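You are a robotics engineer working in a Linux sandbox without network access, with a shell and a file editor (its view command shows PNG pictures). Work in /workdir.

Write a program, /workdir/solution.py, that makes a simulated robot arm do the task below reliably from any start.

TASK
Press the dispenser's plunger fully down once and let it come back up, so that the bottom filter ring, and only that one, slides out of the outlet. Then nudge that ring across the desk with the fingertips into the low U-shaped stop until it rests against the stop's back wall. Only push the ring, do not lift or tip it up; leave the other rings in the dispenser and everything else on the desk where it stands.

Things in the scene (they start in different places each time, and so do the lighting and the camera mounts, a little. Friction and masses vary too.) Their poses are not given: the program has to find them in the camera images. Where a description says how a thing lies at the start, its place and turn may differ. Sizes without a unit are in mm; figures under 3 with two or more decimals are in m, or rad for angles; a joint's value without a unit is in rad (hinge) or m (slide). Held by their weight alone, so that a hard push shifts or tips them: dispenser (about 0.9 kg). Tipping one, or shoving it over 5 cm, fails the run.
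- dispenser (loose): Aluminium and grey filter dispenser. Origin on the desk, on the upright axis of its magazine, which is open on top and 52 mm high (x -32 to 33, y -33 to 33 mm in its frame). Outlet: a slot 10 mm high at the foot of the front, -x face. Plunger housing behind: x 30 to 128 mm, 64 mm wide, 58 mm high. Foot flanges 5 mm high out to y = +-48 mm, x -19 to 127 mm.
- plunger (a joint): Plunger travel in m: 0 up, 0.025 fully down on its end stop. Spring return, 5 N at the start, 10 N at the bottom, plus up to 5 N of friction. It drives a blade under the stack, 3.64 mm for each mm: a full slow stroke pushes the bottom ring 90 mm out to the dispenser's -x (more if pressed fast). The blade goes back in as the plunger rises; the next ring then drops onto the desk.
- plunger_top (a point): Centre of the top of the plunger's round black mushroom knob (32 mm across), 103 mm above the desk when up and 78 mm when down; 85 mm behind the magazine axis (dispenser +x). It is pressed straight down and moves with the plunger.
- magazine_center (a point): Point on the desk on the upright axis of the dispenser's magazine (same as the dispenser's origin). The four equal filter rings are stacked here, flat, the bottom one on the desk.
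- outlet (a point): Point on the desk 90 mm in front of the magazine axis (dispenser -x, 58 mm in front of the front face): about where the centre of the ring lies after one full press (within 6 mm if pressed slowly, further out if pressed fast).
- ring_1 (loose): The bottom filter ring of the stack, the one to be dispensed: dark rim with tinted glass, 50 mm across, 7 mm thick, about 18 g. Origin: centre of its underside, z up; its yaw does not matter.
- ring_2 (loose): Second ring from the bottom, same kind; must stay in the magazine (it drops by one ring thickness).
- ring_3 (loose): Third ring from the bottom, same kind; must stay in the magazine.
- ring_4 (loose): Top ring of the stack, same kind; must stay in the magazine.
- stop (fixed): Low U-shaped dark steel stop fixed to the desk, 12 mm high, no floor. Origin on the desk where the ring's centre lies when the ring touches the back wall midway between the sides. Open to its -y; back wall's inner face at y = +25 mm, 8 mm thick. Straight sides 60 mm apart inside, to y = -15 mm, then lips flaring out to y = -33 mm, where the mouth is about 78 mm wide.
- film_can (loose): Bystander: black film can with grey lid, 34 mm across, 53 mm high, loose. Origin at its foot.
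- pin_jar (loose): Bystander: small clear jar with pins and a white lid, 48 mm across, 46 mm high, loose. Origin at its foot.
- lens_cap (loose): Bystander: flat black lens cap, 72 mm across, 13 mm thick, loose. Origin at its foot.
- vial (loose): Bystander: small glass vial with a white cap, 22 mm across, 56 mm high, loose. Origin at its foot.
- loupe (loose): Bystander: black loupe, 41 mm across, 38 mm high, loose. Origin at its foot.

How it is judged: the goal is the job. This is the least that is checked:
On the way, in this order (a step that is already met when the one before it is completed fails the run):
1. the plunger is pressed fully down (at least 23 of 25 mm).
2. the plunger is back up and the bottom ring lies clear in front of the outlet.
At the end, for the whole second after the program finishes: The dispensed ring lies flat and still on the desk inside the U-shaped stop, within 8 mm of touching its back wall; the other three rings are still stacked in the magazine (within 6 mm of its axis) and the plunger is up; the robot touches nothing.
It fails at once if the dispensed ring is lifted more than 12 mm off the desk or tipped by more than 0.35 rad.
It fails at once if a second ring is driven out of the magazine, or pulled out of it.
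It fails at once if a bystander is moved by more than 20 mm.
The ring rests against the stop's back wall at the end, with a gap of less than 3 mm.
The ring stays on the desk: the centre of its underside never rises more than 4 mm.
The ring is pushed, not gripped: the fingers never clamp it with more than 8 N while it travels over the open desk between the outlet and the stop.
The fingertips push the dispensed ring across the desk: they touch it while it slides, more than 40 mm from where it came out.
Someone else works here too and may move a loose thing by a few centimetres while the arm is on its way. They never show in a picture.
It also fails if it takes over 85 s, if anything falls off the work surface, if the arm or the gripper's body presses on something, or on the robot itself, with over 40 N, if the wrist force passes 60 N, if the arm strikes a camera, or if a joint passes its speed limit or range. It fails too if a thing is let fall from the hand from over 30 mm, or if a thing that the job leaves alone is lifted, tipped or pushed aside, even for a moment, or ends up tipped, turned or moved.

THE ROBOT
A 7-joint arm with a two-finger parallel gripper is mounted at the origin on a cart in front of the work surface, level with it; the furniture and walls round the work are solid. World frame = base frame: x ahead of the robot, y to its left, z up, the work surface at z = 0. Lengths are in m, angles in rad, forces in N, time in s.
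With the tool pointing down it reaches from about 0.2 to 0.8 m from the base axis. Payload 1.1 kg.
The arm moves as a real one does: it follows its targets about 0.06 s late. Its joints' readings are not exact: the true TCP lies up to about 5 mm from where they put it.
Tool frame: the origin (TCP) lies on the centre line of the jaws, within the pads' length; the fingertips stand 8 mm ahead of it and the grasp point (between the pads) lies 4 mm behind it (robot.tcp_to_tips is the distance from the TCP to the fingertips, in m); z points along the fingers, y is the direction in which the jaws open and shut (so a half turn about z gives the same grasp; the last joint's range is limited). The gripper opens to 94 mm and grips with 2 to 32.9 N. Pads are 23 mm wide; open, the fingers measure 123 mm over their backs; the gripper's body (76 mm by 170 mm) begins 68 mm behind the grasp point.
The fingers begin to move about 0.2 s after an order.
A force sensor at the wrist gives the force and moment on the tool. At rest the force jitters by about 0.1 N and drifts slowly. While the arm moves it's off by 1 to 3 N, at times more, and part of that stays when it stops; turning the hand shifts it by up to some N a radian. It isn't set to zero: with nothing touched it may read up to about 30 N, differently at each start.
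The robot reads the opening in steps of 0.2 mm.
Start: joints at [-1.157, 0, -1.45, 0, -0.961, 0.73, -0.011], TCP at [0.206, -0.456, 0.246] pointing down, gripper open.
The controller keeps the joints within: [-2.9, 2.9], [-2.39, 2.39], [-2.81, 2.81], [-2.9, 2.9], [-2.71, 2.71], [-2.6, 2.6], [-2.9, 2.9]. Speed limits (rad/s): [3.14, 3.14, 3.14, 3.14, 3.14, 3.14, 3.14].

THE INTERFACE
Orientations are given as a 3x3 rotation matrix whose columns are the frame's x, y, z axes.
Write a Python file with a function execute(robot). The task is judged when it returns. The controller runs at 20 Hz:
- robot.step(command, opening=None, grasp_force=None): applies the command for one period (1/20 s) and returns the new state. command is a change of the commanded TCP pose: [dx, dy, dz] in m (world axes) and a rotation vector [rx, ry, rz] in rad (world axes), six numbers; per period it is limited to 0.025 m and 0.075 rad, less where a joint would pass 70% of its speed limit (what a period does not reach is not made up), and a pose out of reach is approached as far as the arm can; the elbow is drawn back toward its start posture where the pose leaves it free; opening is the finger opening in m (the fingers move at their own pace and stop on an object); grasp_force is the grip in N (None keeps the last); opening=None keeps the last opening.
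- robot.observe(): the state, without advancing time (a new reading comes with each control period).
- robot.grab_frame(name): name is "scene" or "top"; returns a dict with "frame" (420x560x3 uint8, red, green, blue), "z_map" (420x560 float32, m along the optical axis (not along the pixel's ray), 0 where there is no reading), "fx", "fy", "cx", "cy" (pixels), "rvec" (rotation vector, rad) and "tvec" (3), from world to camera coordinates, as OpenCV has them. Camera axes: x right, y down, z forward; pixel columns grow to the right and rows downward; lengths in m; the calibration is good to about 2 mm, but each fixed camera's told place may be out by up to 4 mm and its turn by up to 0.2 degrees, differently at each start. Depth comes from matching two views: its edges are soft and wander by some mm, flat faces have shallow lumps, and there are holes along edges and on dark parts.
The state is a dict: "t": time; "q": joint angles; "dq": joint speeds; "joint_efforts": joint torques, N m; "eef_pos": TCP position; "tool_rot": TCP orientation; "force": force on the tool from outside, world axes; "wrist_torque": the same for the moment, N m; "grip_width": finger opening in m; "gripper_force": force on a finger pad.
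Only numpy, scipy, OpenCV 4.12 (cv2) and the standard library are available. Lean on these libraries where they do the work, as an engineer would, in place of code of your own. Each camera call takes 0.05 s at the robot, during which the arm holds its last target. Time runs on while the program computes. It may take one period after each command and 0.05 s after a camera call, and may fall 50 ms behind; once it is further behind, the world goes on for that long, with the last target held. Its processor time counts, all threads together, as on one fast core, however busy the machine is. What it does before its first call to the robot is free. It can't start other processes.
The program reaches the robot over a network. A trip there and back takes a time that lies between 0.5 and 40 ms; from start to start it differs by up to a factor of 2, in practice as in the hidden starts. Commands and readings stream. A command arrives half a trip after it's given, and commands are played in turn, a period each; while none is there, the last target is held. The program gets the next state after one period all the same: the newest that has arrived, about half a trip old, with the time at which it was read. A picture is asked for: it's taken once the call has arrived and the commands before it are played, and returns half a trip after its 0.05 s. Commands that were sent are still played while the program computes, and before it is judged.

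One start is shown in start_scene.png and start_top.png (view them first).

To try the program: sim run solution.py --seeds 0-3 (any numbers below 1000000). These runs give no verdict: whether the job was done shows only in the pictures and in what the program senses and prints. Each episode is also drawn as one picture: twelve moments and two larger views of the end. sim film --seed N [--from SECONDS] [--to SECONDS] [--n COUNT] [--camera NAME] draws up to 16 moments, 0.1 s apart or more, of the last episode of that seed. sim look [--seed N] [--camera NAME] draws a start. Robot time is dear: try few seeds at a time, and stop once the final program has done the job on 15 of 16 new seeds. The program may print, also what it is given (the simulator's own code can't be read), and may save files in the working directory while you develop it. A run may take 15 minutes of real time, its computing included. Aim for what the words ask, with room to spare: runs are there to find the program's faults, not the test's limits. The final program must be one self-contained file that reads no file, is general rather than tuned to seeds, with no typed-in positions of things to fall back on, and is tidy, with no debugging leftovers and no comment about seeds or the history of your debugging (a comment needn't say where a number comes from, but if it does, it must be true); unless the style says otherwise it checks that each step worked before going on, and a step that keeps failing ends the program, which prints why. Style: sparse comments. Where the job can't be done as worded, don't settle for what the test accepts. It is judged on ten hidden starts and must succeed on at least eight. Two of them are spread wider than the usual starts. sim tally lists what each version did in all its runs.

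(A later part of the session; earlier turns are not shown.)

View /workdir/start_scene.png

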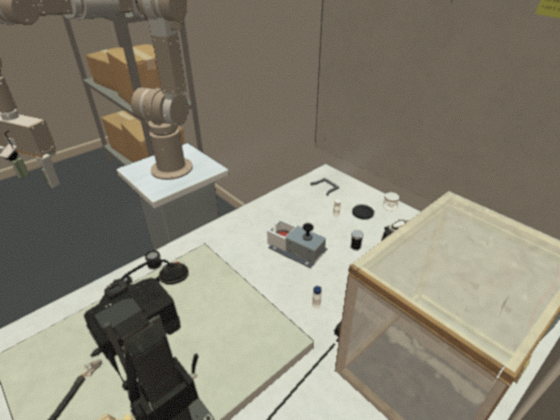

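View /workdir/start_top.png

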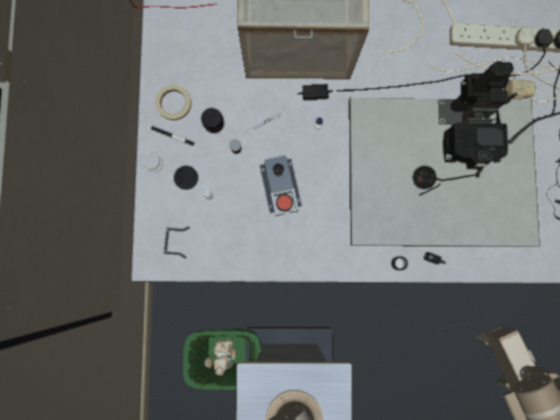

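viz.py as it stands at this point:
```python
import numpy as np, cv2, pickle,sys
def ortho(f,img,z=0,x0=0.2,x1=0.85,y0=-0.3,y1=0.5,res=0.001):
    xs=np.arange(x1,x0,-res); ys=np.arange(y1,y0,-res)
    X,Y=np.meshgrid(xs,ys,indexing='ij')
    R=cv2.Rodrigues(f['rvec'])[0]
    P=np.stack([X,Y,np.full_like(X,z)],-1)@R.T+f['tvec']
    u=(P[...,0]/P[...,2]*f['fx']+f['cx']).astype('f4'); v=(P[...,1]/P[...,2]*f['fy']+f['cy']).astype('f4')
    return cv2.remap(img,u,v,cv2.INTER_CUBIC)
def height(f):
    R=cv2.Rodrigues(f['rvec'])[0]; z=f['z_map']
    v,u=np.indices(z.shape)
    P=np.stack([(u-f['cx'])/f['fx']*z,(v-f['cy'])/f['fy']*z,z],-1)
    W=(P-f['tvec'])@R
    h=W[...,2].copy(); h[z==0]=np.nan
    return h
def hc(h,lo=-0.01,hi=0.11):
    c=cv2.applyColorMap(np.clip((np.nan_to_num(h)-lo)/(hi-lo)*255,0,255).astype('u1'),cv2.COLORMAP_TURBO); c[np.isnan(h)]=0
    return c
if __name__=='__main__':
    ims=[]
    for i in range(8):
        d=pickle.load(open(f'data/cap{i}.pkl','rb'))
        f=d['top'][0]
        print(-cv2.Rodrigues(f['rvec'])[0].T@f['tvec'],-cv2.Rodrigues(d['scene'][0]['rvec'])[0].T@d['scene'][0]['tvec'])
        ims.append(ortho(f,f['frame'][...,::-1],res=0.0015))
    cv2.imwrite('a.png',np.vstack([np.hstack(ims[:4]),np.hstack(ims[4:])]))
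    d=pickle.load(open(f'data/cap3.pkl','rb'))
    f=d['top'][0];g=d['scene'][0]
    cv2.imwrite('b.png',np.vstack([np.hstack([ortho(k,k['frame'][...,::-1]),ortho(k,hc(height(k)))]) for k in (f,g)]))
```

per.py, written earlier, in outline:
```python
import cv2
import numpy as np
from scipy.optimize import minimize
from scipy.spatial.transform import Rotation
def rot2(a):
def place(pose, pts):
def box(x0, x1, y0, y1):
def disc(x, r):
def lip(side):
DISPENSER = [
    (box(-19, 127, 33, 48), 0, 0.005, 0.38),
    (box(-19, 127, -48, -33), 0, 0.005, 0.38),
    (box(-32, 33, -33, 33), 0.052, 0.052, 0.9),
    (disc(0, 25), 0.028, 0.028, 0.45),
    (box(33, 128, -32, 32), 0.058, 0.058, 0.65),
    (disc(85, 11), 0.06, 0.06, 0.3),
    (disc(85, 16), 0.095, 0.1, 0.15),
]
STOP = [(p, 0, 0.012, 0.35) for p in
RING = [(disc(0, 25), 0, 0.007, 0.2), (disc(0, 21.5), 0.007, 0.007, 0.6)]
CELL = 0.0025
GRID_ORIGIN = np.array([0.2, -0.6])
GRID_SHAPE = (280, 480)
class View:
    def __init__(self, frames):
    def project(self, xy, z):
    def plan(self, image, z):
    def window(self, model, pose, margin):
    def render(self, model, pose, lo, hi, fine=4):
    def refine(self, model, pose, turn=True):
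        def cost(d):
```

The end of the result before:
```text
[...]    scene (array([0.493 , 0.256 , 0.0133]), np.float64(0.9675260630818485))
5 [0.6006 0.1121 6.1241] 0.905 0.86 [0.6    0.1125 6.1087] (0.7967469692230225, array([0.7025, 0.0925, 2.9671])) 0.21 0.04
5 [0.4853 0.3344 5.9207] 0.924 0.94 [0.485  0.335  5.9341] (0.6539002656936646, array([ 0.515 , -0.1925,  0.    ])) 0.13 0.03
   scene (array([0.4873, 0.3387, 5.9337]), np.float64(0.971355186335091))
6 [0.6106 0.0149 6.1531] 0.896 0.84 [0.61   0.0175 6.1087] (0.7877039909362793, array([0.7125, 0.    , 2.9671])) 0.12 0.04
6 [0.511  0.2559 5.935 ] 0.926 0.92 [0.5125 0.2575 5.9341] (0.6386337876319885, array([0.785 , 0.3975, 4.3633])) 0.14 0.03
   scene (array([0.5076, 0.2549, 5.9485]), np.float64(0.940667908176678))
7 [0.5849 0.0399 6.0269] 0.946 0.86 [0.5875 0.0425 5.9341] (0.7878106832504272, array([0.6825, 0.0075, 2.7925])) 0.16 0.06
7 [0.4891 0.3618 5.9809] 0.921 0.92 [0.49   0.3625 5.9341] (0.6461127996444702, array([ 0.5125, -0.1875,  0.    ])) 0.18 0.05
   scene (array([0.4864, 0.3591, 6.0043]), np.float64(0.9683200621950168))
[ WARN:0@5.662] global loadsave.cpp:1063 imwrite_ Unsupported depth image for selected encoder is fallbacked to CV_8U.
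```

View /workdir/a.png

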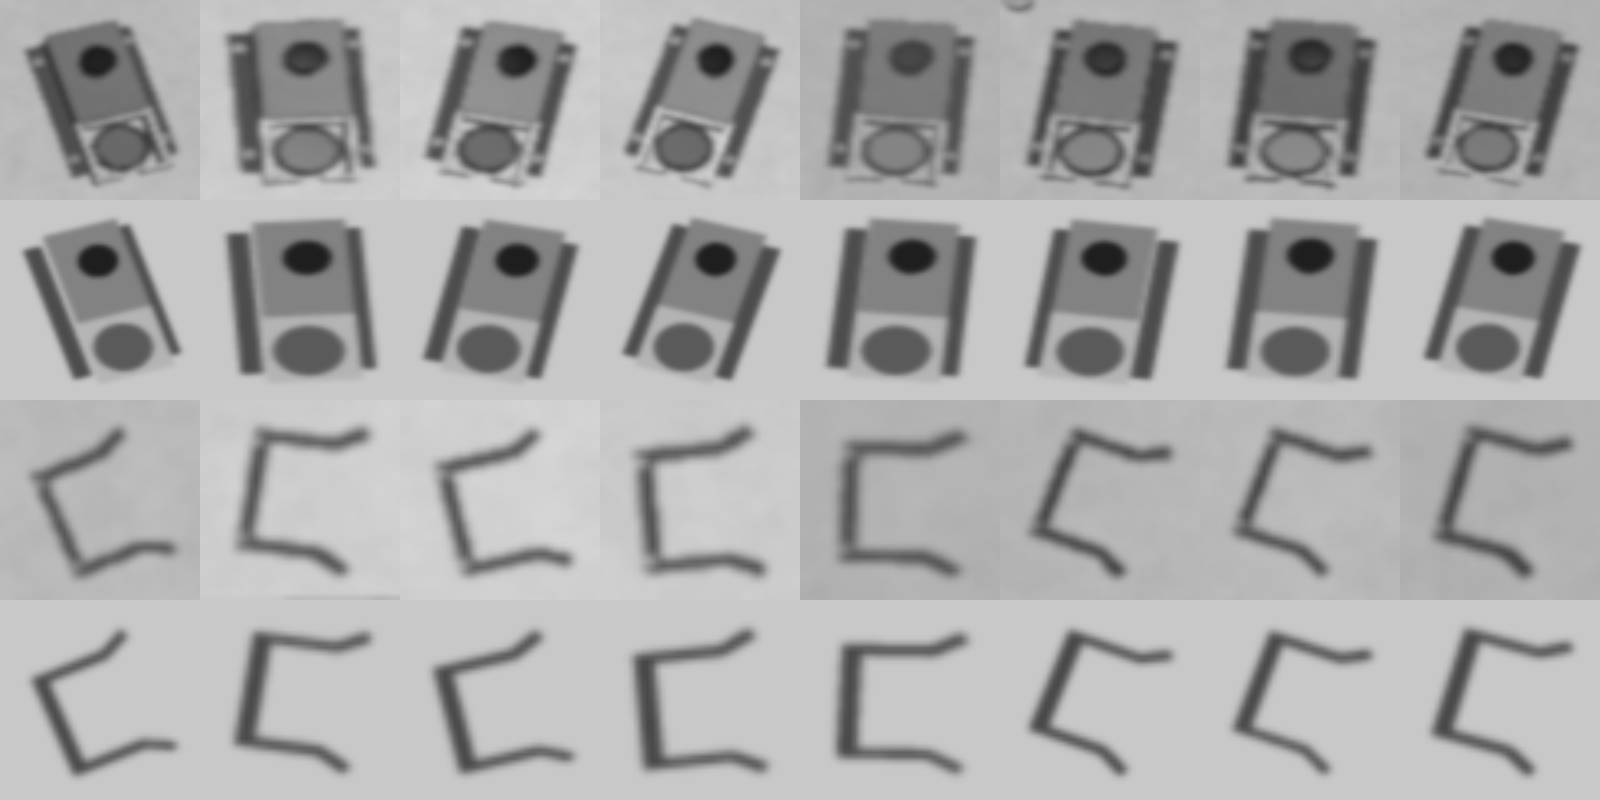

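```bash
cd /workdir; cat > exp_body.py <<'E'

import pickle
def tool(heading):
    # jaws open across heading
    c,s=np.cos(heading),np.sin(heading)
    return np.array([[-c,-s,0],[-s,c,0],[0,0,-1.]])
class Arm:
    def __init__(s,r):
        s.r=r; s.st=r.observe(); s.p=s.st['eef_pos'].copy(); s.R=s.st['tool_rot'].copy(); s.log=[]; s.tag=''
    def cmd(s,p,R=None,**k):
        R=s.R if R is None else R
        s.st=s.r.step(np.r_[p-s.p,Rotation.from_matrix(R@s.R.T).as_rotvec()],**k); s.p=np.array(p);s.R=R
        s.log.append((s.tag,s.p,s.st))
    def move(s,p,h=None,v=.25,**k):
        p0,R0=s.p,s.R; p=np.array(p)
        w=np.zeros(3) if h is None else Rotation.from_matrix(tool(h)@R0.T).as_rotvec()
        n=int(max(np.linalg.norm(p-p0)/v,np.linalg.norm(w)/1.0,.2)*1.5*20)
        for i in range(1,n+1):
            u=i/n;u=u*u*(3-2*u)
            s.cmd(p0+(p-p0)*u,Rotation.from_rotvec(w*u).as_matrix()@R0,**k)
    def wait(s,n):
        F=[]
        for i in range(n): s.cmd(s.p); F.append(s.st['force'])
        return np.mean(F[-3:],0)
def execute(robot):
    np.set_printoptions(precision=4,suppress=True)
    fr={}
    def snap(n):
        fr[n]=dict(top=[robot.grab_frame('top') for _ in range(2)],scene=[robot.grab_frame('scene')],st=robot.observe()); return View(fr[n]['top'])
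    v=snap('start')
    d,_=v.refine(DISPENSER,v.search(DISPENSER,.04,np.radians(np.arange(0,360,10)))[0][1])
    st,_=v.refine(STOP,v.search(STOP,.006,np.radians(np.arange(0,360,10)))[0][1])
    print(d,st)
    a=Arm(robot)
    try:
        k=place(d,[.085,0])
        a.tag='go'
        a.move([k[0],k[1]-.13,.2],0.6,opening=0.0,grasp_force=10);a.wait(4); v=snap('side'); print(a.p,a.st['eef_pos'],a.st['q'])
        d,sc=v.refine(DISPENSER,v.search(DISPENSER,.04,np.radians(np.arange(0,360,10)))[0][1]);print(d,sc);k=place(d,[.085,0])
        a.move([*k,.135]);F0=a.wait(6); snap('hover');print(a.p,a.st['eef_pos'])
        a.tag='press'
        while a.p[2]>.06:
            a.cmd(a.p-[0,0,.0007])
            if a.st['force'][2]-F0[2]>22:break
        a.wait(6);snap('down')
        a.tag='up'
        a.move([*k,.135],v=.04)
        a.tag='go'
        o=place(d,[-.09,0])
        a.move([o[0],o[1]-.16,.15],np.pi/2,opening=.028);a.wait(4);v=snap('ring');print(a.p,a.st['eef_pos'],a.st['q'])
        r,sc=v.refine(RING,np.r_[o,0],False);print('ring',r,o,sc)
        a.move([r[0],r[1]-.055,.12]);a.move([r[0],r[1]-.055,.025]);F0=a.wait(6);snap('behind')
        a.tag='touch'
        while a.p[2]>-.005:
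            a.cmd(a.p-[0,0,.0004])
            if a.st['force'][2]-F0[2]>3:break
        z=a.st['eef_pos'][2];print('desk',z,a.p)
        a.wait(3)
        a.tag='push'
        a.move([a.p[0],a.p[1],z+.003]);a.wait(3);snap('low')
        a.move(a.p+[0,.13,0],v=.05);a.wait(4);snap('pushed');print(a.st['eef_pos'])
        a.tag='go'
        a.move(a.p-[0,.02,0]);a.move(a.p+[0,-.1,.1]);a.wait(3);snap('after')
    finally:
        pickle.dump((fr,a.log,d,st),open(f'data/exp_{int(st[0]*1000)}_{int(st[1]*1000)}.pkl','wb'))
E
cat per.py exp_body.py > exp.py; sim run exp.py --seeds 0-1; ls data pics
```

```text
seed 0: ran (27.37 s, 0.21 s of it while the program computed)
  peaks (forces smoothed over 0.04 s; joint_speed as a share of its limit): {'wrist_N': 29.83, 'joint_speed': 0.4}
  printed:
    [0.5781 0.0451 5.991 ] [0.4495 0.3384 0.1178]
    [ 0.6595 -0.1093  0.2   ] [ 0.6596 -0.1098  0.2007] [-0.1729  0.4923 -1.0079  0.0001 -0.7597  0.8807 -0.7734]
    [0.5781 0.0451 5.991 ] 0.9527964922631565
    [0.6595 0.0207 0.135 ] [0.6599 0.0222 0.1367]
    [ 0.4919 -0.0889  0.15  ] [ 0.4937 -0.0898  0.1543] [-0.1915  0.0367 -1.6084  0.0014 -0.9044  0.5871 -1.7618]
    ring [0.4945 0.0706 0.    ] [0.4919 0.0711] 0.9880984637200354
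    desk 0.0055504117068375415 [0.4945 0.0156 0.0038]
    [0.4946 0.1455 0.0094]
seed 1: ran (26.63 s, 0.26 s of it while the program computed)
  peaks (forces smoothed over 0.04 s; joint_speed as a share of its limit): {'wrist_N': 27.12, 'joint_speed': 0.43}
  printed:
    [ 0.5592 -0.0645  0.2792] [0.4863 0.162  0.3844]
    [ 0.6409 -0.171   0.2   ] [ 0.6409 -0.1715  0.2007] [-0.2694  0.4765 -1.0273  0.0001 -0.7659  0.8711 -0.8701]
    [ 0.5592 -0.0645  0.2792] 0.8924977957529868
    [ 0.6409 -0.041   0.135 ] [ 0.6412 -0.0398  0.1358]
    [ 0.4727 -0.2493  0.15  ] [ 0.4739 -0.2506  0.1535] [-0.4973  0.1344 -1.5116  0.0014 -0.871   0.6216 -2.0677]
    ring [ 0.4746 -0.0864  0.    ] [ 0.4727 -0.0893] 0.9841978988951641
    desk 0.005583293827051535 [ 0.4746 -0.1414  0.0042]
    [ 0.4746 -0.0119  0.0094]
seed 0 drawn, picture: /workdir/pics/film_10_0.png
seed 1 drawn, picture: /workdir/pics/film_10_1.png
2 run
data:
cap0.pkl
cap1.pkl
cap2.pkl
cap3.pkl
cap4.pkl
cap5.pkl
cap6.pkl
cap7.pkl
exp_449_338.pkl
exp_486_162.pkl

pics:
film_10_0.png
film_10_1.png
look_1.png
```

View /workdir/pics/film_10_0.png

```bash
cd /workdir; cat > v3.py <<'E'
from viz import *
np.set_printoptions(precision=4,suppress=True,linewidth=200)
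fr,log,d,st=pickle.load(open('data/exp_449_338.pkl','rb'))
rows=[]
for n,f in fr.items():
    a=f['top'][0]['frame'][130:330,150:400,::-1];b=f['scene'][0]['frame'][130:290,170:370,::-1]
    rows.append(np.vstack([cv2.putText(cv2.resize(a,(500,400),interpolation=cv2.INTER_CUBIC),n,(5,20),0,.7,(0,0,255),2),cv2.resize(b,(500,400),interpolation=cv2.INTER_CUBIC)]))
cv2.imwrite('a.png',np.vstack([np.hstack(rows[1:5]),np.hstack(rows[5:9])]))
F0=None
for i,(t,p,s) in enumerate(log):
    if t in('press','touch','push','up'):
        if log[i-1][0]=='go':F0=log[i-1][2]['force'];T0=log[i-1][2]['wrist_torque']
        if i%3==0 or (t!='push' and t!='up' and log[min(i+14,len(log)-1)][0]!=t):print(t,round(s['t'],2),p*1000,(s['eef_pos']-p)*1000,(s['force']-F0).round(2),(s['wrist_torque']-T0).round(3),round(s['grip_width'],4))
E
python3 v3.py
```

View /workdir/a.png

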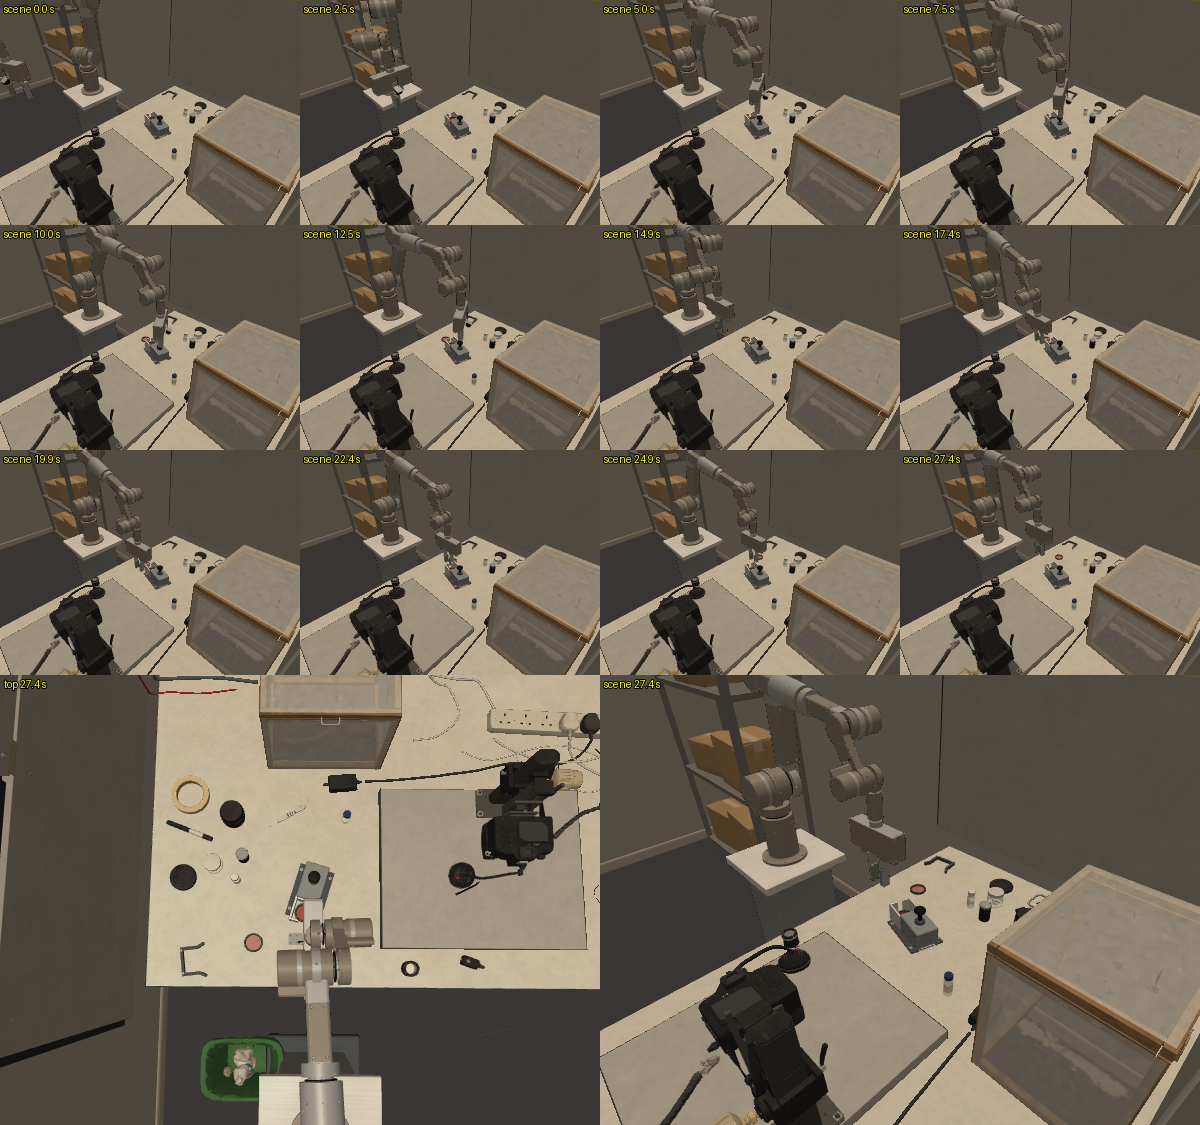

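```text
press 5.82 [659.5283  20.6525 133.6   ] [0.3701 1.5276 2.2735] [0.14 0.18 0.07] [0.008 0.001 0.002] 0.0004
press 5.97 [659.5283  20.6525 131.5   ] [0.1608 1.5091 2.3188] [0.37 0.1  0.33] [0.006 0.003 0.002] 0.0004
press 6.12 [659.5283  20.6525 129.4   ] [-0.0771  1.5139  1.875 ] [ 0.04  0.4  -0.1 ] [ 0.018 -0.008  0.009] 0.0004
press 6.27 [659.5283  20.6525 127.3   ] [0.0775 0.8667 1.9339] [-0.13  0.01 -0.07] [ 0.011 -0.001 -0.002] 0.0004
press 6.42 [659.5283  20.6525 125.2   ] [ 0.1125 -0.0779  1.9268] [-0.11  0.34 -0.13] [0.003 0.012 0.001] 0.0004
press 6.57 [659.5283  20.6525 123.1   ] [ 0.1374 -0.2882  1.9337] [-0.16  0.03 -0.08] [0.009 0.003 0.002] 0.0004
press 6.72 [659.5283  20.6525 121.    ] [ 0.1347 -0.2896  1.9422] [0.15 0.22 0.16] [ 0.017  0.    -0.   ] 0.0004
press 6.87 [659.5283  20.6525 118.9   ] [ 0.1367 -0.2944  1.9341] [0.01 0.37 0.17] [0.017 0.01  0.001] 0.0004
press 7.02 [659.5283  20.6525 116.8   ] [ 0.145  -0.2935  1.9434] [-0.06  0.25  0.04] [0.014 0.008 0.001] 0.0004
press 7.17 [659.5283  20.6525 114.7   ] [ 0.1396 -0.2992  1.9368] [0.06 0.52 0.38] [0.016 0.004 0.005] 0.0004
press 7.32 [659.5283  20.6525 112.6   ] [ 0.1375 -0.3013  1.9345] [0.2  0.28 0.01] [0.005 0.003 0.   ] 0.0004
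press 7.47 [659.5283  20.6525 110.5   ] [ 0.1472 -0.2937  1.9423] [ 0.05  0.23 -0.04] [0.007 0.006 0.005] 0.0004
press 7.62 [659.5283  20.6525 108.4   ] [ 0.1456 -0.295   1.9429] [ 0.16  0.31 -0.05] [ 0.008 -0.006  0.008] 0.0004
press 7.77 [659.5283  20.6525 106.3   ] [ 0.1415 -0.2982  1.9395] [0.12 0.39 0.02] [0.016 0.004 0.003] 0.0004
press 7.92 [659.5283  20.6525 104.2   ] [ 0.227  -0.3061  2.8595] [-1.33  0.3   4.75] [-0.065  0.264 -0.008] 0.0004
press 8.07 [659.5283  20.6525 102.1   ] [ 0.2519 -0.3103  3.546 ] [-2.11  0.24  6.33] [-0.088  0.415 -0.009] 0.0004
press 8.22 [659.5283  20.6525 100.    ] [ 0.2444 -0.3055  3.5616] [-2.39  0.08  6.89] [-0.096  0.443 -0.015] 0.0004
press 8.37 [659.5283  20.6525  97.9   ] [ 0.2362 -0.2933  3.7154] [-2.54 -0.31  7.18] [-0.098  0.475 -0.016] 0.0004
press 8.52 [659.5283  20.6525  95.8   ] [ 0.2397 -0.3146  3.8443] [-2.7   0.12  7.58] [-0.103  0.503 -0.017] 0.0004
press 8.67 [659.5283  20.6525  93.7   ] [ 0.2377 -0.3032  3.9682] [-2.74 -0.22  7.65] [-0.096  0.526 -0.022] 0.0004
press 8.82 [659.5283  20.6525  91.6   ] [ 0.2345 -0.3158  4.0261] [-2.86  0.1   7.89] [-0.098  0.549 -0.012] 0.0004
press 8.97 [659.5283  20.6525  89.5   ] [ 0.2281 -0.3089  4.1333] [-3.15 -0.29  8.72] [-0.106  0.579 -0.019] 0.0004
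press 9.12 [659.5283  20.6525  87.4   ] [ 0.2302 -0.3139  4.2521] [-3.28 -0.24  8.9 ] [-0.105  0.607 -0.023] 0.0004
press 9.27 [659.5283  20.6525  85.3   ] [ 0.211  -0.3137  4.2849] [-3.03 -0.04  9.23] [-0.107  0.624 -0.019] 0.0004
press 9.42 [659.5283  20.6525  83.2   ] [ 0.2293 -0.3206  4.4256] [-3.32 -0.04  9.57] [-0.113  0.653 -0.019] 0.0004
press 9.57 [659.5283  20.6525  81.1   ] [ 0.2226 -0.3163  4.5444] [-3.39 -0.12  9.91] [-0.103  0.681 -0.021] 0.0004
press 9.72 [659.5283  20.6525  79.    ] [ 0.2125 -0.3216  4.6561] [-3.82 -0.19 10.15] [-0.119  0.715 -0.021] 0.0004
press 9.82 [659.5283  20.6525  77.6   ] [ 0.2068 -0.3274  4.7243] [-3.64 -0.09 10.45] [-0.113  0.732 -0.026] 0.0004
press 9.87 [659.5283  20.6525  76.9   ] [ 0.2529 -0.3206  5.0706] [-4.99 -0.14 14.73] [-0.129  0.955 -0.032] 0.0004
press 9.92 [659.5283  20.6525  76.2   ] [ 0.2663 -0.3199  5.7387] [-5.19 -0.16 16.21] [-0.165  1.016 -0.027] 0.0004
press 9.97 [659.5283  20.6525  75.5   ] [ 0.2985 -0.306   6.4235] [-6.27 -0.22 16.43] [-0.162  1.205 -0.036] 0.0004
press 10.02 [659.5283  20.6525  74.8   ] [ 0.5004 -0.3047  7.1173] [-5.93  0.09 18.  ] [-0.136  1.124 -0.029] 0.0004
press 10.07 [659.5283  20.6525  74.1   ] [ 0.8109 -0.2917  7.794 ] [-6.52  0.2  20.49] [-0.115  1.289 -0.021] 0.0004
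press 10.12 [659.5283  20.6525  73.4   ] [ 1.0532 -0.281   8.4763] [-6.67  0.22 21.83] [-0.097  1.354 -0.016] 0.0004
press 10.17 [659.5283  20.6525  72.7   ] [ 1.3105 -0.2812  9.1893] [-7.29  0.45 23.43] [-0.094  1.429 -0.016] 0.0004
press 10.22 [659.5283  20.6525  72.7   ] [ 1.5167 -0.2812  9.114 ] [-8.07  0.28 27.35] [-0.105  1.59  -0.014] 0.0004
press 10.27 [659.5283  20.6525  72.7   ] [ 1.6067 -0.2831  9.1137] [-8.31  0.3  28.59] [-0.113  1.649 -0.01 ] 0.0004
press 10.32 [659.5283  20.6525  72.7   ] [ 1.5886 -0.2717  9.1043] [-8.32  0.17 28.64] [-0.112  1.65  -0.013] 0.0004
press 10.37 [659.5283  20.6525  72.7   ] [ 1.6103 -0.264   9.1117] [-8.36  0.24 28.71] [-0.116  1.65  -0.012] 0.0004
press 10.42 [659.5283  20.6525  72.7   ] [ 1.5906 -0.2643  9.1068] [-8.33  0.21 28.74] [-0.11   1.655 -0.01 ] 0.0004
press 10.47 [659.5283  20.6525  72.7   ] [ 1.5959 -0.2687  9.1105] [-8.21  0.29 28.75] [-0.111  1.656 -0.014] 0.0004
up 10.88 [659.5283  20.6525  73.4604] [ 1.5867 -0.2666  8.3422] [-8.23  0.25 28.68] [-0.108  1.653 -0.011] 0.0004
up 11.03 [659.5283  20.6525  75.6033] [ 1.5997 -0.2709  6.2071] [-8.32  0.29 28.71] [-0.116  1.658 -0.01 ] 0.0004
up 11.18 [659.5283  20.6525  78.9213] [ 1.589  -0.2846  2.8819] [-8.34  0.18 28.63] [-0.112  1.654 -0.006] 0.0004
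up 11.32 [659.5283  20.6525  83.2071] [ 1.4562 -0.2795 -1.3413] [-4.64  0.23 22.43] [-0.097  0.9   -0.003] 0.0004
up 11.47 [659.5283  20.6525  88.2532] [ 1.2734 -0.2807 -6.2334] [0.09 0.42 9.18] [-0.018 -0.005  0.011] 0.0004
up 11.62 [659.5283  20.6525  93.8524] [ 1.2474 -0.2716 -9.8494] [1.28 0.36 8.2 ] [-0.013 -0.269  0.018] 0.0004
up 11.78 [659.5283  20.6525  99.7972] [  1.2589  -0.2665 -10.646 ] [1.69 0.27 7.18] [ 0.004 -0.328  0.028] 0.0004
up 11.93 [659.5283  20.6525 105.8802] [  1.2592  -0.2621 -11.0577] [2.34 0.24 5.98] [ 0.018 -0.395  0.03 ] 0.0004
up 12.07 [659.5283  20.6525 111.8942] [  1.2584  -0.2637 -11.4321] [2.54 0.68 4.62] [ 0.021 -0.455  0.022] 0.0004
up 12.22 [659.5283  20.6525 117.6316] [ 0.0569 -0.3076 -9.9869] [1.19 0.27 1.18] [ 0.017 -0.097  0.007] 0.0004
up 12.38 [659.5283  20.6525 122.8851] [-2.3329 -0.3556 -7.8445] [-0.09  0.36 -0.47] [ 0.009 -0.005 -0.002] 0.0004
up 12.53 [659.5283  20.6525 127.4474] [-0.6593 -0.3003 -3.7771] [ 0.01  0.72 -0.07] [0.013 0.001 0.004] 0.0004
up 12.68 [659.5283  20.6525 131.1111] [-0.1127 -0.2935 -1.7294] [-0.02  0.14 -0.21] [ 0.011 -0.001  0.007] 0.0004
up 12.82 [659.5283  20.6525 133.6687] [ 0.0554 -0.2984 -0.6442] [ 0.16  0.31 -0.13] [ 0.013 -0.003  0.004] 0.0004
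up 12.97 [659.5283  20.6525 134.913 ] [ 0.122  -0.2911  0.26  ] [0.26 0.09 0.03] [ 0.01  -0.003  0.009] 0.0004
touch 16.79 [494.5421  15.5768  24.2   ] [-1.4119 -0.6204 -0.6752] [ 0.17  0.18 -0.2 ] [ 0.002 -0.003 -0.007] 0.028
touch 16.94 [494.5421  15.5768  23.    ] [-0.7225 -0.6119  0.7416] [ 0.14  0.08 -0.3 ] [-0.004  0.006 -0.006] 0.028
touch 17.09 [494.5421  15.5768  21.8   ] [ 0.2793 -0.6061  2.0256] [0.22 0.18 0.08] [ 0.001  0.011 -0.003] 0.028
touch 17.24 [494.5421  15.5768  20.6   ] [ 1.2592 -0.5788  3.3003] [ 0.14  0.15 -0.14] [ 0.005  0.011 -0.007] 0.028
touch 17.39 [494.5421  15.5768  19.4   ] [ 2.224  -0.5641  4.5754] [ 0.19  0.08 -0.26] [ 0.003  0.017 -0.004] 0.028
touch 17.54 [494.5421  15.5768  18.2   ] [ 2.8525 -0.5447  5.0831] [ 0.13  0.23 -0.43] [-0.006  0.022 -0.007] 0.028
touch 17.69 [494.5421  15.5768  17.    ] [ 2.7138 -0.5481  4.1389] [-0.01  0.27 -0.15] [-0.006  0.01  -0.002] 0.028
touch 17.84 [494.5421  15.5768  15.8   ] [ 1.1121 -0.5821  2.4706] [ 0.18  0.47 -0.15] [ 0.003  0.015 -0.002] 0.028
touch 17.99 [494.5421  15.5768  14.6   ] [ 0.4992 -0.592   1.7979] [ 0.15  0.41 -0.15] [ 0.008  0.004 -0.008] 0.028
touch 18.14 [494.5421  15.5768  13.4   ] [ 0.3044 -0.5997  1.607 ] [ 0.09  0.23 -0.03] [ 0.008  0.001 -0.008] 0.028
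touch 18.29 [494.5421  15.5768  12.2   ] [ 0.2185 -0.6032  1.5236] [ 0.36  0.19 -0.12] [ 0.002  0.004 -0.002] 0.028
touch 18.44 [494.5421  15.5768  11.    ] [ 0.1691 -0.6002  1.4885] [ 0.12  0.24 -0.06] [ 0.002 -0.004 -0.002] 0.028
touch 18.59 [494.5421  15.5768   9.8   ] [ 0.1704 -0.6055  1.4802] [0.1  0.28 0.1 ] [-0.004  0.003 -0.005] 0.028
touch 18.74 [494.5421  15.5768   8.6   ] [ 0.1546 -0.6135  1.4716] [0.1  0.17 0.01] [ 0.005  0.019 -0.002] 0.028
touch 18.84 [494.5421  15.5768   7.8   ] [ 0.1515 -0.6074  1.4695] [ 0.02  0.41 -0.28] [ 0.001  0.001 -0.008] 0.028
touch 18.89 [494.5421  15.5768   7.4   ] [ 0.1393 -0.6027  1.4593] [ 0.32  0.25 -0.1 ] [-0.004  0.002 -0.004] 0.028
touch 18.94 [494.5421  15.5768   7.    ] [ 0.1454 -0.6079  1.4652] [ 0.34  0.18 -0.11] [-0.004  0.005 -0.01 ] 0.028
touch 18.99 [494.5421  15.5768   6.6   ] [ 0.1402 -0.6085  1.4653] [ 0.23  0.02 -0.25] [-0.003  0.007 -0.007] 0.028
touch 19.04 [494.5421  15.5768   6.2   ] [ 0.1505 -0.6053  1.464 ] [ 0.15  0.09 -0.18] [ 0.004  0.006 -0.006] 0.028
touch 19.09 [494.5421  15.5768   5.8   ] [ 0.1433 -0.6076  1.463 ] [ 0.19  0.03 -0.28] [-0.003 -0.004 -0.009] 0.028
touch 19.14 [494.5421  15.5768   5.4   ] [ 0.1461 -0.3581  1.4644] [ 0.11  0.16 -0.13] [ 0.004  0.007 -0.002] 0.028
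touch 19.19 [494.5421  15.5768   5.    ] [ 0.1358 -0.2052  1.4504] [ 0.04  0.37 -0.09] [ 0.004  0.013 -0.008] 0.028
touch 19.24 [494.5421  15.5768   4.6   ] [ 0.1485 -0.206   1.4633] [-0.01  0.38 -0.09] [ 0.004  0.009 -0.006] 0.028
touch 19.29 [494.5421  15.5768   4.2   ] [ 0.1324 -0.1943  1.4544] [ 0.07  0.22 -0.25] [-0.001  0.004 -0.003] 0.028
touch 19.34 [494.5421  15.5768   3.8   ] [ 0.1447 -0.1976  1.7504] [-0.78  0.45  6.12] [-0.004  0.361 -0.014] 0.028
touch 19.39 [494.5421  15.5768   3.8   ] [ 0.1306 -0.199   1.7297] [-0.76  0.43  7.31] [-0.022  0.374 -0.013] 0.028
touch 19.44 [494.5421  15.5768   3.8   ] [ 0.1452 -0.2048  1.7262] [-0.79  0.42  7.86] [-0.019  0.389 -0.012] 0.028
touch 19.49 [494.5421  15.5768   3.8   ] [ 0.1332 -0.1987  1.7201] [-0.7   0.29  7.84] [-0.018  0.384 -0.007] 0.028
push 19.64 [494.5421  15.5768   6.1752] [ 0.137  -0.1907 -0.6437] [-0.8   0.47  7.9 ] [-0.019  0.383 -0.005] 0.028
push 19.79 [494.5421  15.5768   8.5504] [ 0.1321 -0.1954 -3.0144] [-0.09  0.46  7.08] [-0.011  0.224 -0.006] 0.028
push 19.94 [494.5421  15.5768   8.5504] [ 0.1172 -0.2005 -3.0141] [0.82 0.45 6.27] [-0.007  0.041 -0.008] 0.028
push 20.34 [494.5421  16.1389   8.5504] [ 0.1145 -0.7607 -3.0084] [0.91 0.35 6.27] [-0.008  0.038 -0.007] 0.028
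push 20.49 [494.5421  17.7661   8.5504] [ 0.0972 -2.1715 -3.0222] [ 0.85 -5.97  6.13] [-1.217  0.019  0.15 ] 0.028
push 20.64 [494.5421  20.3697   8.5504] [-0.0629 -3.1037 -3.026 ] [ 1.03 -5.77  5.81] [-1.147  0.031  0.139] 0.028
push 20.79 [494.5421  23.8608   8.5504] [-0.3219 -3.6223 -3.0393] [ 0.56 -5.66  5.81] [-1.129  0.077  0.139] 0.028
push 20.94 [494.5421  28.1508   8.5504] [-0.5806 -4.0661 -3.0445] [ 0.33 -5.64  5.43] [-1.092  0.078  0.134] 0.028
push 21.09 [494.5421  33.1508   8.5504] [-0.9173 -4.4452 -3.0463] [ 0.94 -5.13  5.22] [-1.038  0.066  0.127] 0.028
push 21.24 [494.5421  38.7721   8.5504] [-1.3481 -4.7714 -3.0432] [ 0.98 -4.79  5.14] [-0.975  0.035  0.112] 0.028
push 21.39 [494.5421  44.9259   8.5504] [-1.9167 -5.097  -3.0532] [ 0.65 -4.29  4.54] [-0.921 -0.027  0.071] 0.028
push 21.54 [494.5421  51.5235   8.5504] [-2.8459 -4.4677 -2.7208] [-0.32  0.35 -0.2 ] [-0.002  0.018 -0.007] 0.028
push 21.69 [494.5421  58.4762   8.5504] [-1.1223 -3.864  -0.4359] [-0.07  0.31 -0.12] [-0.004  0.01  -0.01 ] 0.028
push 21.84 [494.5421  65.6951   8.5504] [-0.0829 -3.9125  0.8112] [0.64 0.33 0.03] [-0.009  0.007 -0.007] 0.028
push 21.99 [494.5421  73.0916   8.5504] [-0.2549 -4.0999  0.6813] [0.12 0.06 0.06] [-0.008  0.008 -0.008] 0.028
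push 22.14 [494.5421  80.5768   8.5504] [-0.463  -4.2302  0.6879] [ 0.48  0.27 -0.3 ] [-0.005  0.003 -0.003] 0.028
push 22.29 [494.5421  88.062    8.5504] [-0.6134 -4.2645  0.6843] [ 0.08  0.26 -0.23] [-0.008  0.005 -0.004] 0.028
push 22.44 [494.5421  95.4585   8.5504] [-0.1526 -4.1327  0.7706] [ 0.07  0.4  -0.34] [-0.013  0.003 -0.006] 0.028
push 22.59 [494.5421 102.6774   8.5504] [-0.0578 -4.001   0.7761] [-0.14  0.17  0.07] [-0.007  0.009 -0.009] 0.028
push 22.74 [494.5421 109.6301   8.5504] [ 0.0206 -3.8128  0.8034] [0.1  0.18 0.13] [-0.008  0.004 -0.008] 0.028
push 22.89 [494.5421 116.2277   8.5504] [ 0.0519 -3.6183  0.8115] [ 0.45  0.68 -0.25] [-0.004  0.005 -0.004] 0.028
push 23.04 [494.5421 122.3815   8.5504] [ 0.0701 -3.3588  0.8156] [-0.   -0.04 -0.09] [-0.012  0.004 -0.008] 0.028
push 23.19 [494.5421 128.0028   8.5504] [ 0.0558 -3.0588  0.8054] [-0.26  0.27 -0.47] [-0.003  0.018 -0.001] 0.028
push 23.34 [494.5421 133.0028   8.5504] [ 0.0661 -2.7029  0.8179] [ 0.36  0.29 -0.25] [-0.011  0.005 -0.002] 0.028
push 23.49 [494.5421 137.2928   8.5504] [ 0.0632 -2.3084  0.8214] [ 0.22  0.61 -0.18] [-0.002  0.008 -0.01 ] 0.028
push 23.64 [494.5421 140.7839   8.5504] [ 0.0686 -1.865   0.8235] [ 0.04  0.21 -0.45] [-0.012  0.009 -0.006] 0.028
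push 23.79 [494.5421 143.3874   8.5504] [ 0.0636 -1.3885  0.8197] [ 0.32  0.32 -0.17] [-0.004  0.002 -0.007] 0.028
push 23.94 [494.5421 145.0147   8.5504] [ 0.0752 -0.8482  0.8309] [ 0.51  0.23 -0.23] [-0.005  0.002 -0.006] 0.028
push 24.09 [494.5421 145.5768   8.5504] [ 0.0627 -0.2579  0.8255] [ 0.23  0.23 -0.43] [-0.01   0.006 -0.004] 0.028
push 24.24 [494.5421 145.5768   8.5504] [ 0.0716 -0.0996  0.8314] [ 0.32  0.1  -0.37] [-0.009  0.011 -0.008] 0.028
```

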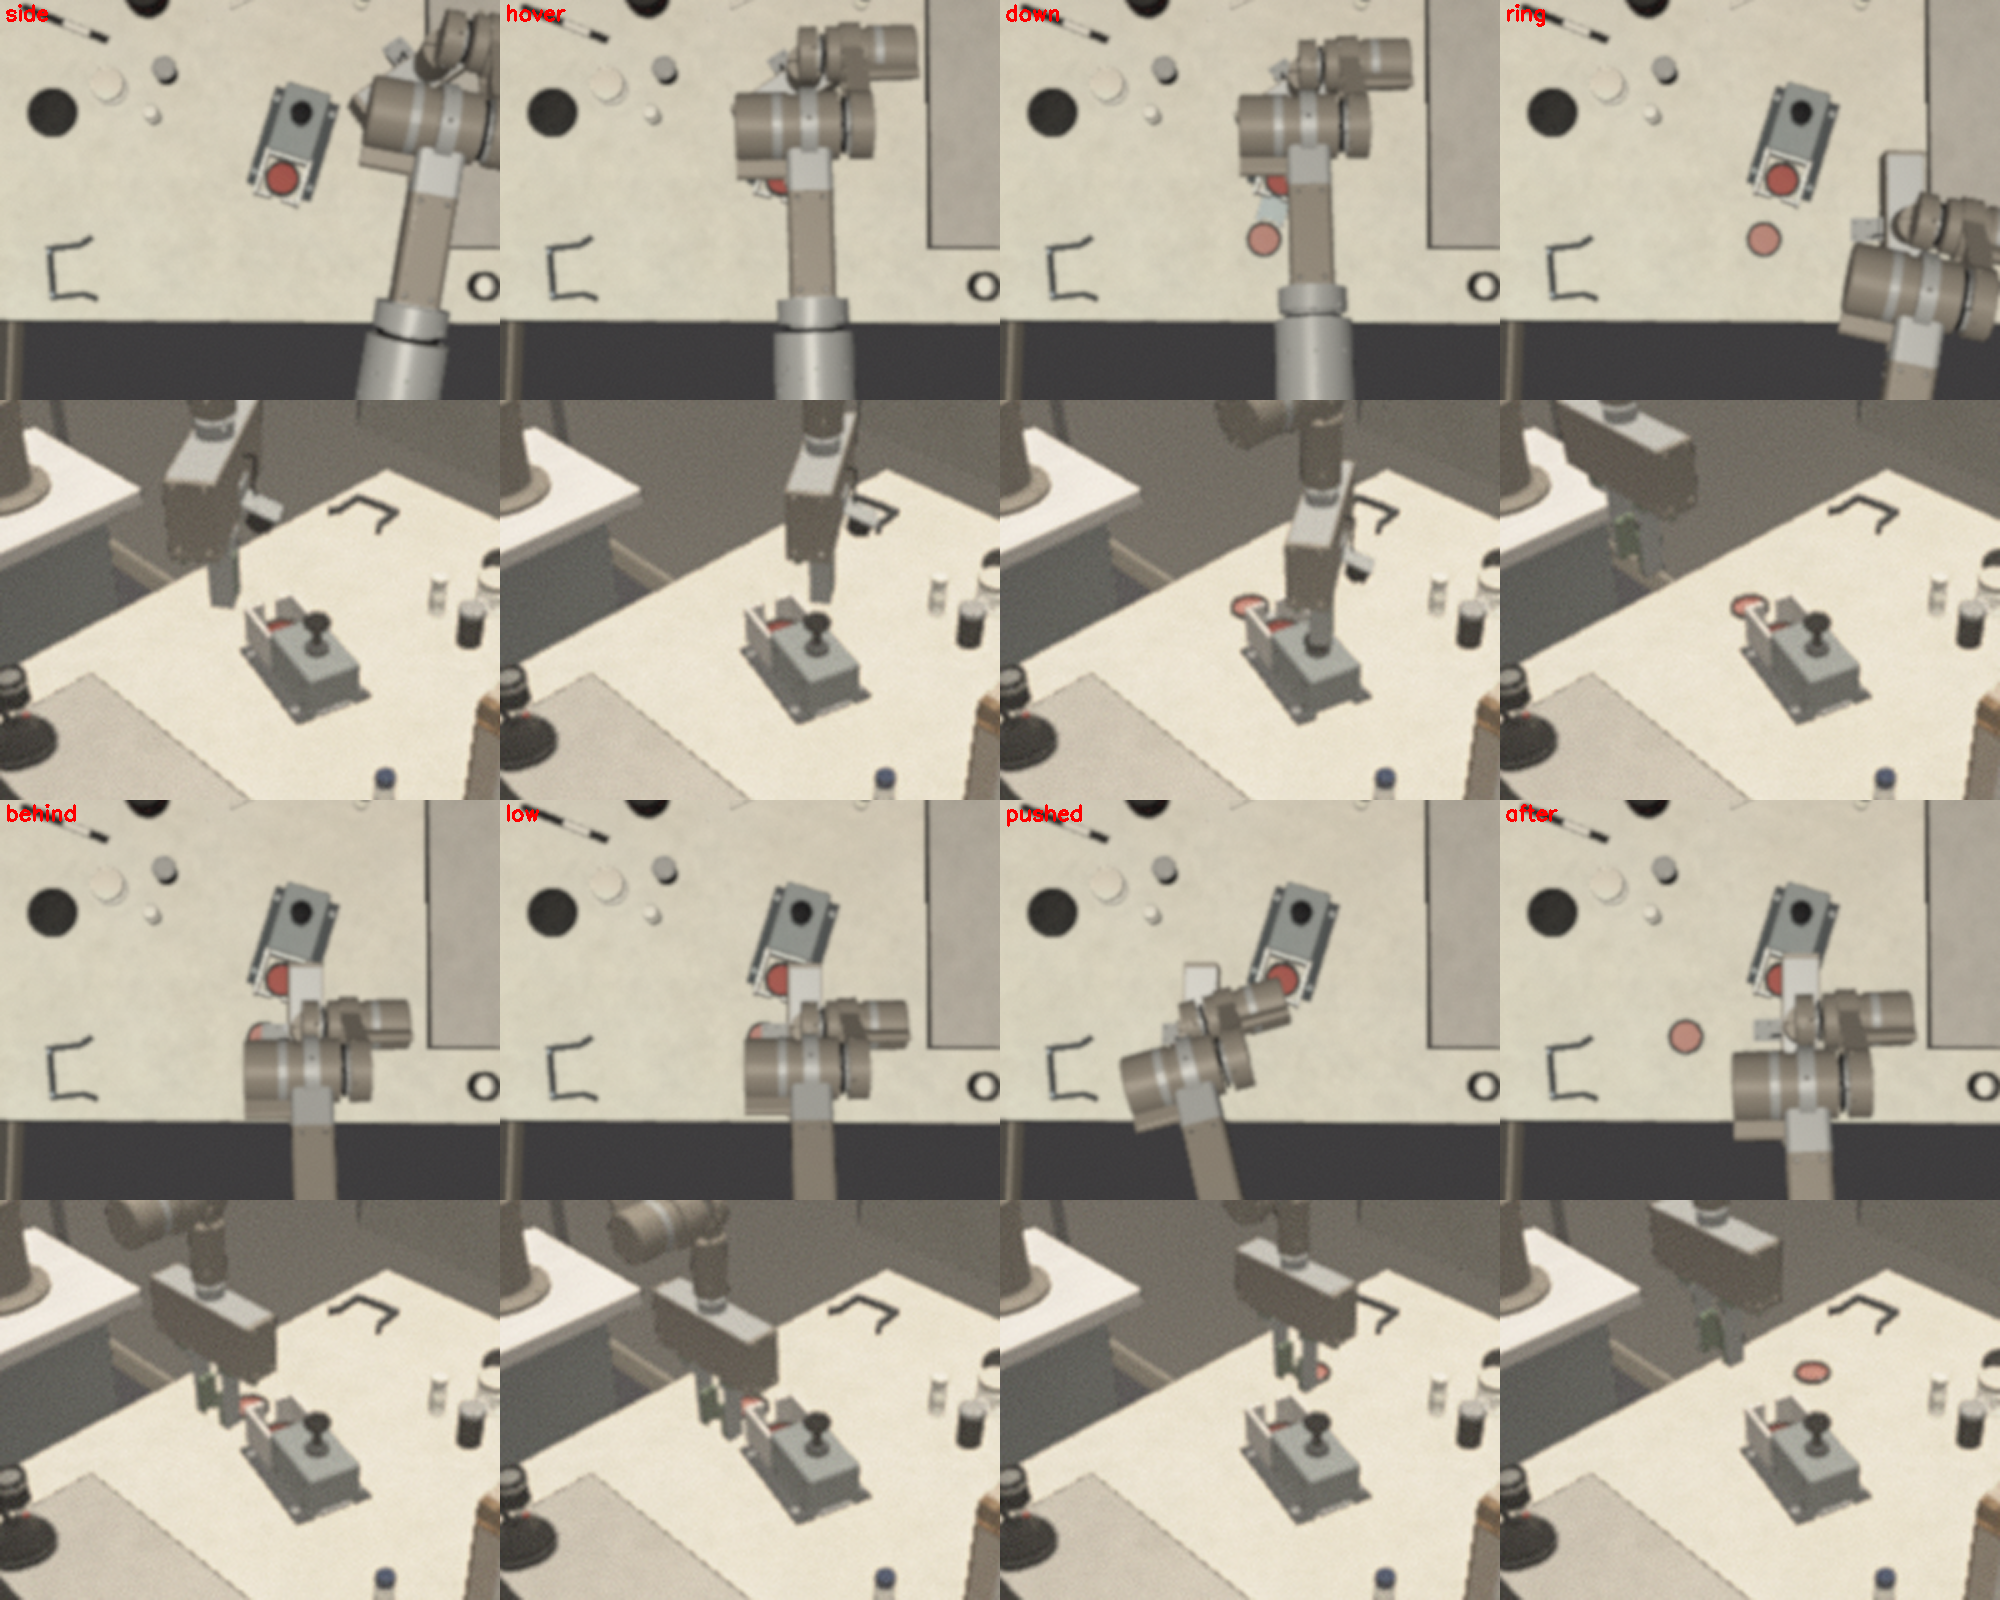

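```bash
cd /workdir; cat > t2.py <<'E'
from per import *
from viz import height,hc,ortho
import pickle,glob
np.set_printoptions(precision=4,suppress=True,linewidth=200)
def pts(v):
    r,c=np.indices(v.depth.shape);P=(np.dstack([c,r,np.ones_like(c)])@np.linalg.inv(v.K).T)*v.depth[...,None]
    return ((P-v.t)@v.R)[v.depth>0]
for fn in glob.glob('data/exp*'):
    fr,log,d,st=pickle.load(open(fn,'rb'))
    for n in('start','ring'):
        v=View(fr[n]['top']);print(n,v.refine(DISPENSER,d))
    v=View(fr['after']['top']);e=fr['pushed']['st']['eef_pos']
    print('lead',v.refine(RING,np.r_[e[0],e[1]+.032,0],False)[0][:2]-e[:2])
    v=View(fr['ring']['top']);r=v.refine(RING,np.r_[place(d,[-.09,0]),0],False)[0];lo,hi=v.window(RING,r,2);print(v.grey[(lo[1]+hi[1])//2,lo[0]:hi[0]].round())
    print(v.search(RING,.005,[0]))
    for n in('side','hover','ring','after','pushed'):
        s=fr[n]['st'];P=(pts(View(fr[n]['scene']))-s['eef_pos'])@s['tool_rot']
        m=(P[:,0]<-.045)&(P[:,0]>-.12)&(abs(P[:,1])<.04)&(P[:,2]<-.02)&(P[:,2]>-.15)
        if m.sum():print(n,m.sum(),np.percentile(P[m],[2,50,98],axis=0).T.ravel())
for i in range(8):
    D=pickle.load(open(f'data/cap{i}.pkl','rb'));v=View(D['top'][:2])
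    d,_=v.refine(DISPENSER,v.search(DISPENSER,.04,np.radians(np.arange(0,360,10)))[0][1])
    P=pts(v);m=np.linalg.norm(P[:,:2]-place(d,[.085,0]),axis=1)<.016
    m2=(P[:,1]<-.15)&(P[:,1]>-.5)&(P[:,0]>.36)&(P[:,0]<.75)&(P[:,2]>.07)
    print(m.sum(),np.percentile(P[m,2],[50,80,95]),np.percentile(P[m2],[0,100],axis=0).T.ravel())
f=D['top'][0]
cv2.imwrite('a.png',np.hstack([ortho(f,f['frame'][...,::-1],0,.1,1.1,-.8,.6,.002),ortho(f,hc(height(f),0,.4),0,.1,1.1,-.8,.6,.002)]))
E
python3 t2.py
```

View /workdir/a.png

```text
start (array([0.5781, 0.0451, 5.991 ]), np.float64(0.9604719369835891))
ring (array([0.5782, 0.0452, 5.9898]), np.float64(0.9633944269028486))
lead [0.003  0.0347]
[201. 196. 176. 135. 112. 129. 144. 148. 147. 147. 146. 146. 146. 146. 145. 145. 145. 145. 135. 114. 128. 172. 198.]
[(0.9706783890724182, array([0.495, 0.07 , 0.   ]))]
side 16 [-0.048  -0.0462 -0.0453 -0.0081 -0.0002  0.0221 -0.1051 -0.1012 -0.0894]
hover 17 [-0.0509 -0.0479 -0.0455 -0.0033  0.006   0.0326 -0.1079 -0.1011 -0.0802]
ring 3 [-0.065  -0.0646 -0.0605 -0.0324 -0.0263 -0.0261 -0.1186 -0.1118 -0.1092]
after 3 [-0.0974 -0.0758 -0.0671 -0.0232 -0.0005  0.0175 -0.137  -0.0811 -0.0667]
pushed 18 [-0.1183 -0.0665 -0.0478 -0.0325 -0.0083  0.029  -0.1448 -0.0426 -0.0207]
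start (array([ 0.5592, -0.0645,  0.2792]), np.float64(0.891359168109919))
ring (array([ 0.5588, -0.0641,  0.2721]), np.float64(0.8880250509301757))
lead [-0.002   0.0393]
[189. 188. 177. 141. 106. 114. 130. 136. 136. 136. 135. 136. 136. 136. 137. 138. 137. 136. 126. 101.  99. 138. 170.]
[(0.9613484144210815, array([ 0.475 , -0.0875,  0.    ]))]
side 12 [-0.0472 -0.0465 -0.0454 -0.0101 -0.0014  0.0087 -0.096  -0.0914 -0.0852]
hover 18 [-0.0485 -0.0469 -0.0453 -0.0039  0.0029  0.0329 -0.096  -0.0899 -0.073 ]
after 2 [-0.0596 -0.0532 -0.0469 -0.0277 -0.0148 -0.002  -0.0481 -0.0372 -0.0262]
pushed 11 [-0.116  -0.0836 -0.0628 -0.0358 -0.0144  0.0268 -0.0972 -0.0677 -0.0494]
127 [0.0884 0.0979 0.1022] [ 0.6208  0.75   -0.4997 -0.3032  0.0702  0.2448]
114 [0.0932 0.1023 0.1069] [ 0.6139  0.75   -0.5    -0.3095  0.0701  0.2528]
128 [0.0793 0.0931 0.0976] [ 0.6218  0.75   -0.4999 -0.3062  0.07    0.2445]
121 [0.0966 0.1049 0.1075] [ 0.6213  0.7498 -0.4999 -0.3088  0.0701  0.2529]
110 [0.094  0.1014 0.1047] [ 0.617   0.75   -0.4997 -0.3063  0.07    0.2509]
120 [0.0856 0.0951 0.0991] [ 0.623   0.75   -0.4999 -0.3055  0.0703  0.2465]
119 [0.0905 0.0987 0.1013] [ 0.6209  0.7499 -0.4999 -0.3067  0.0703  0.2477]
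132 [0.0932 0.0992 0.1023] [ 0.6154  0.75   -0.4999 -0.3034  0.0703  0.248 ]
```

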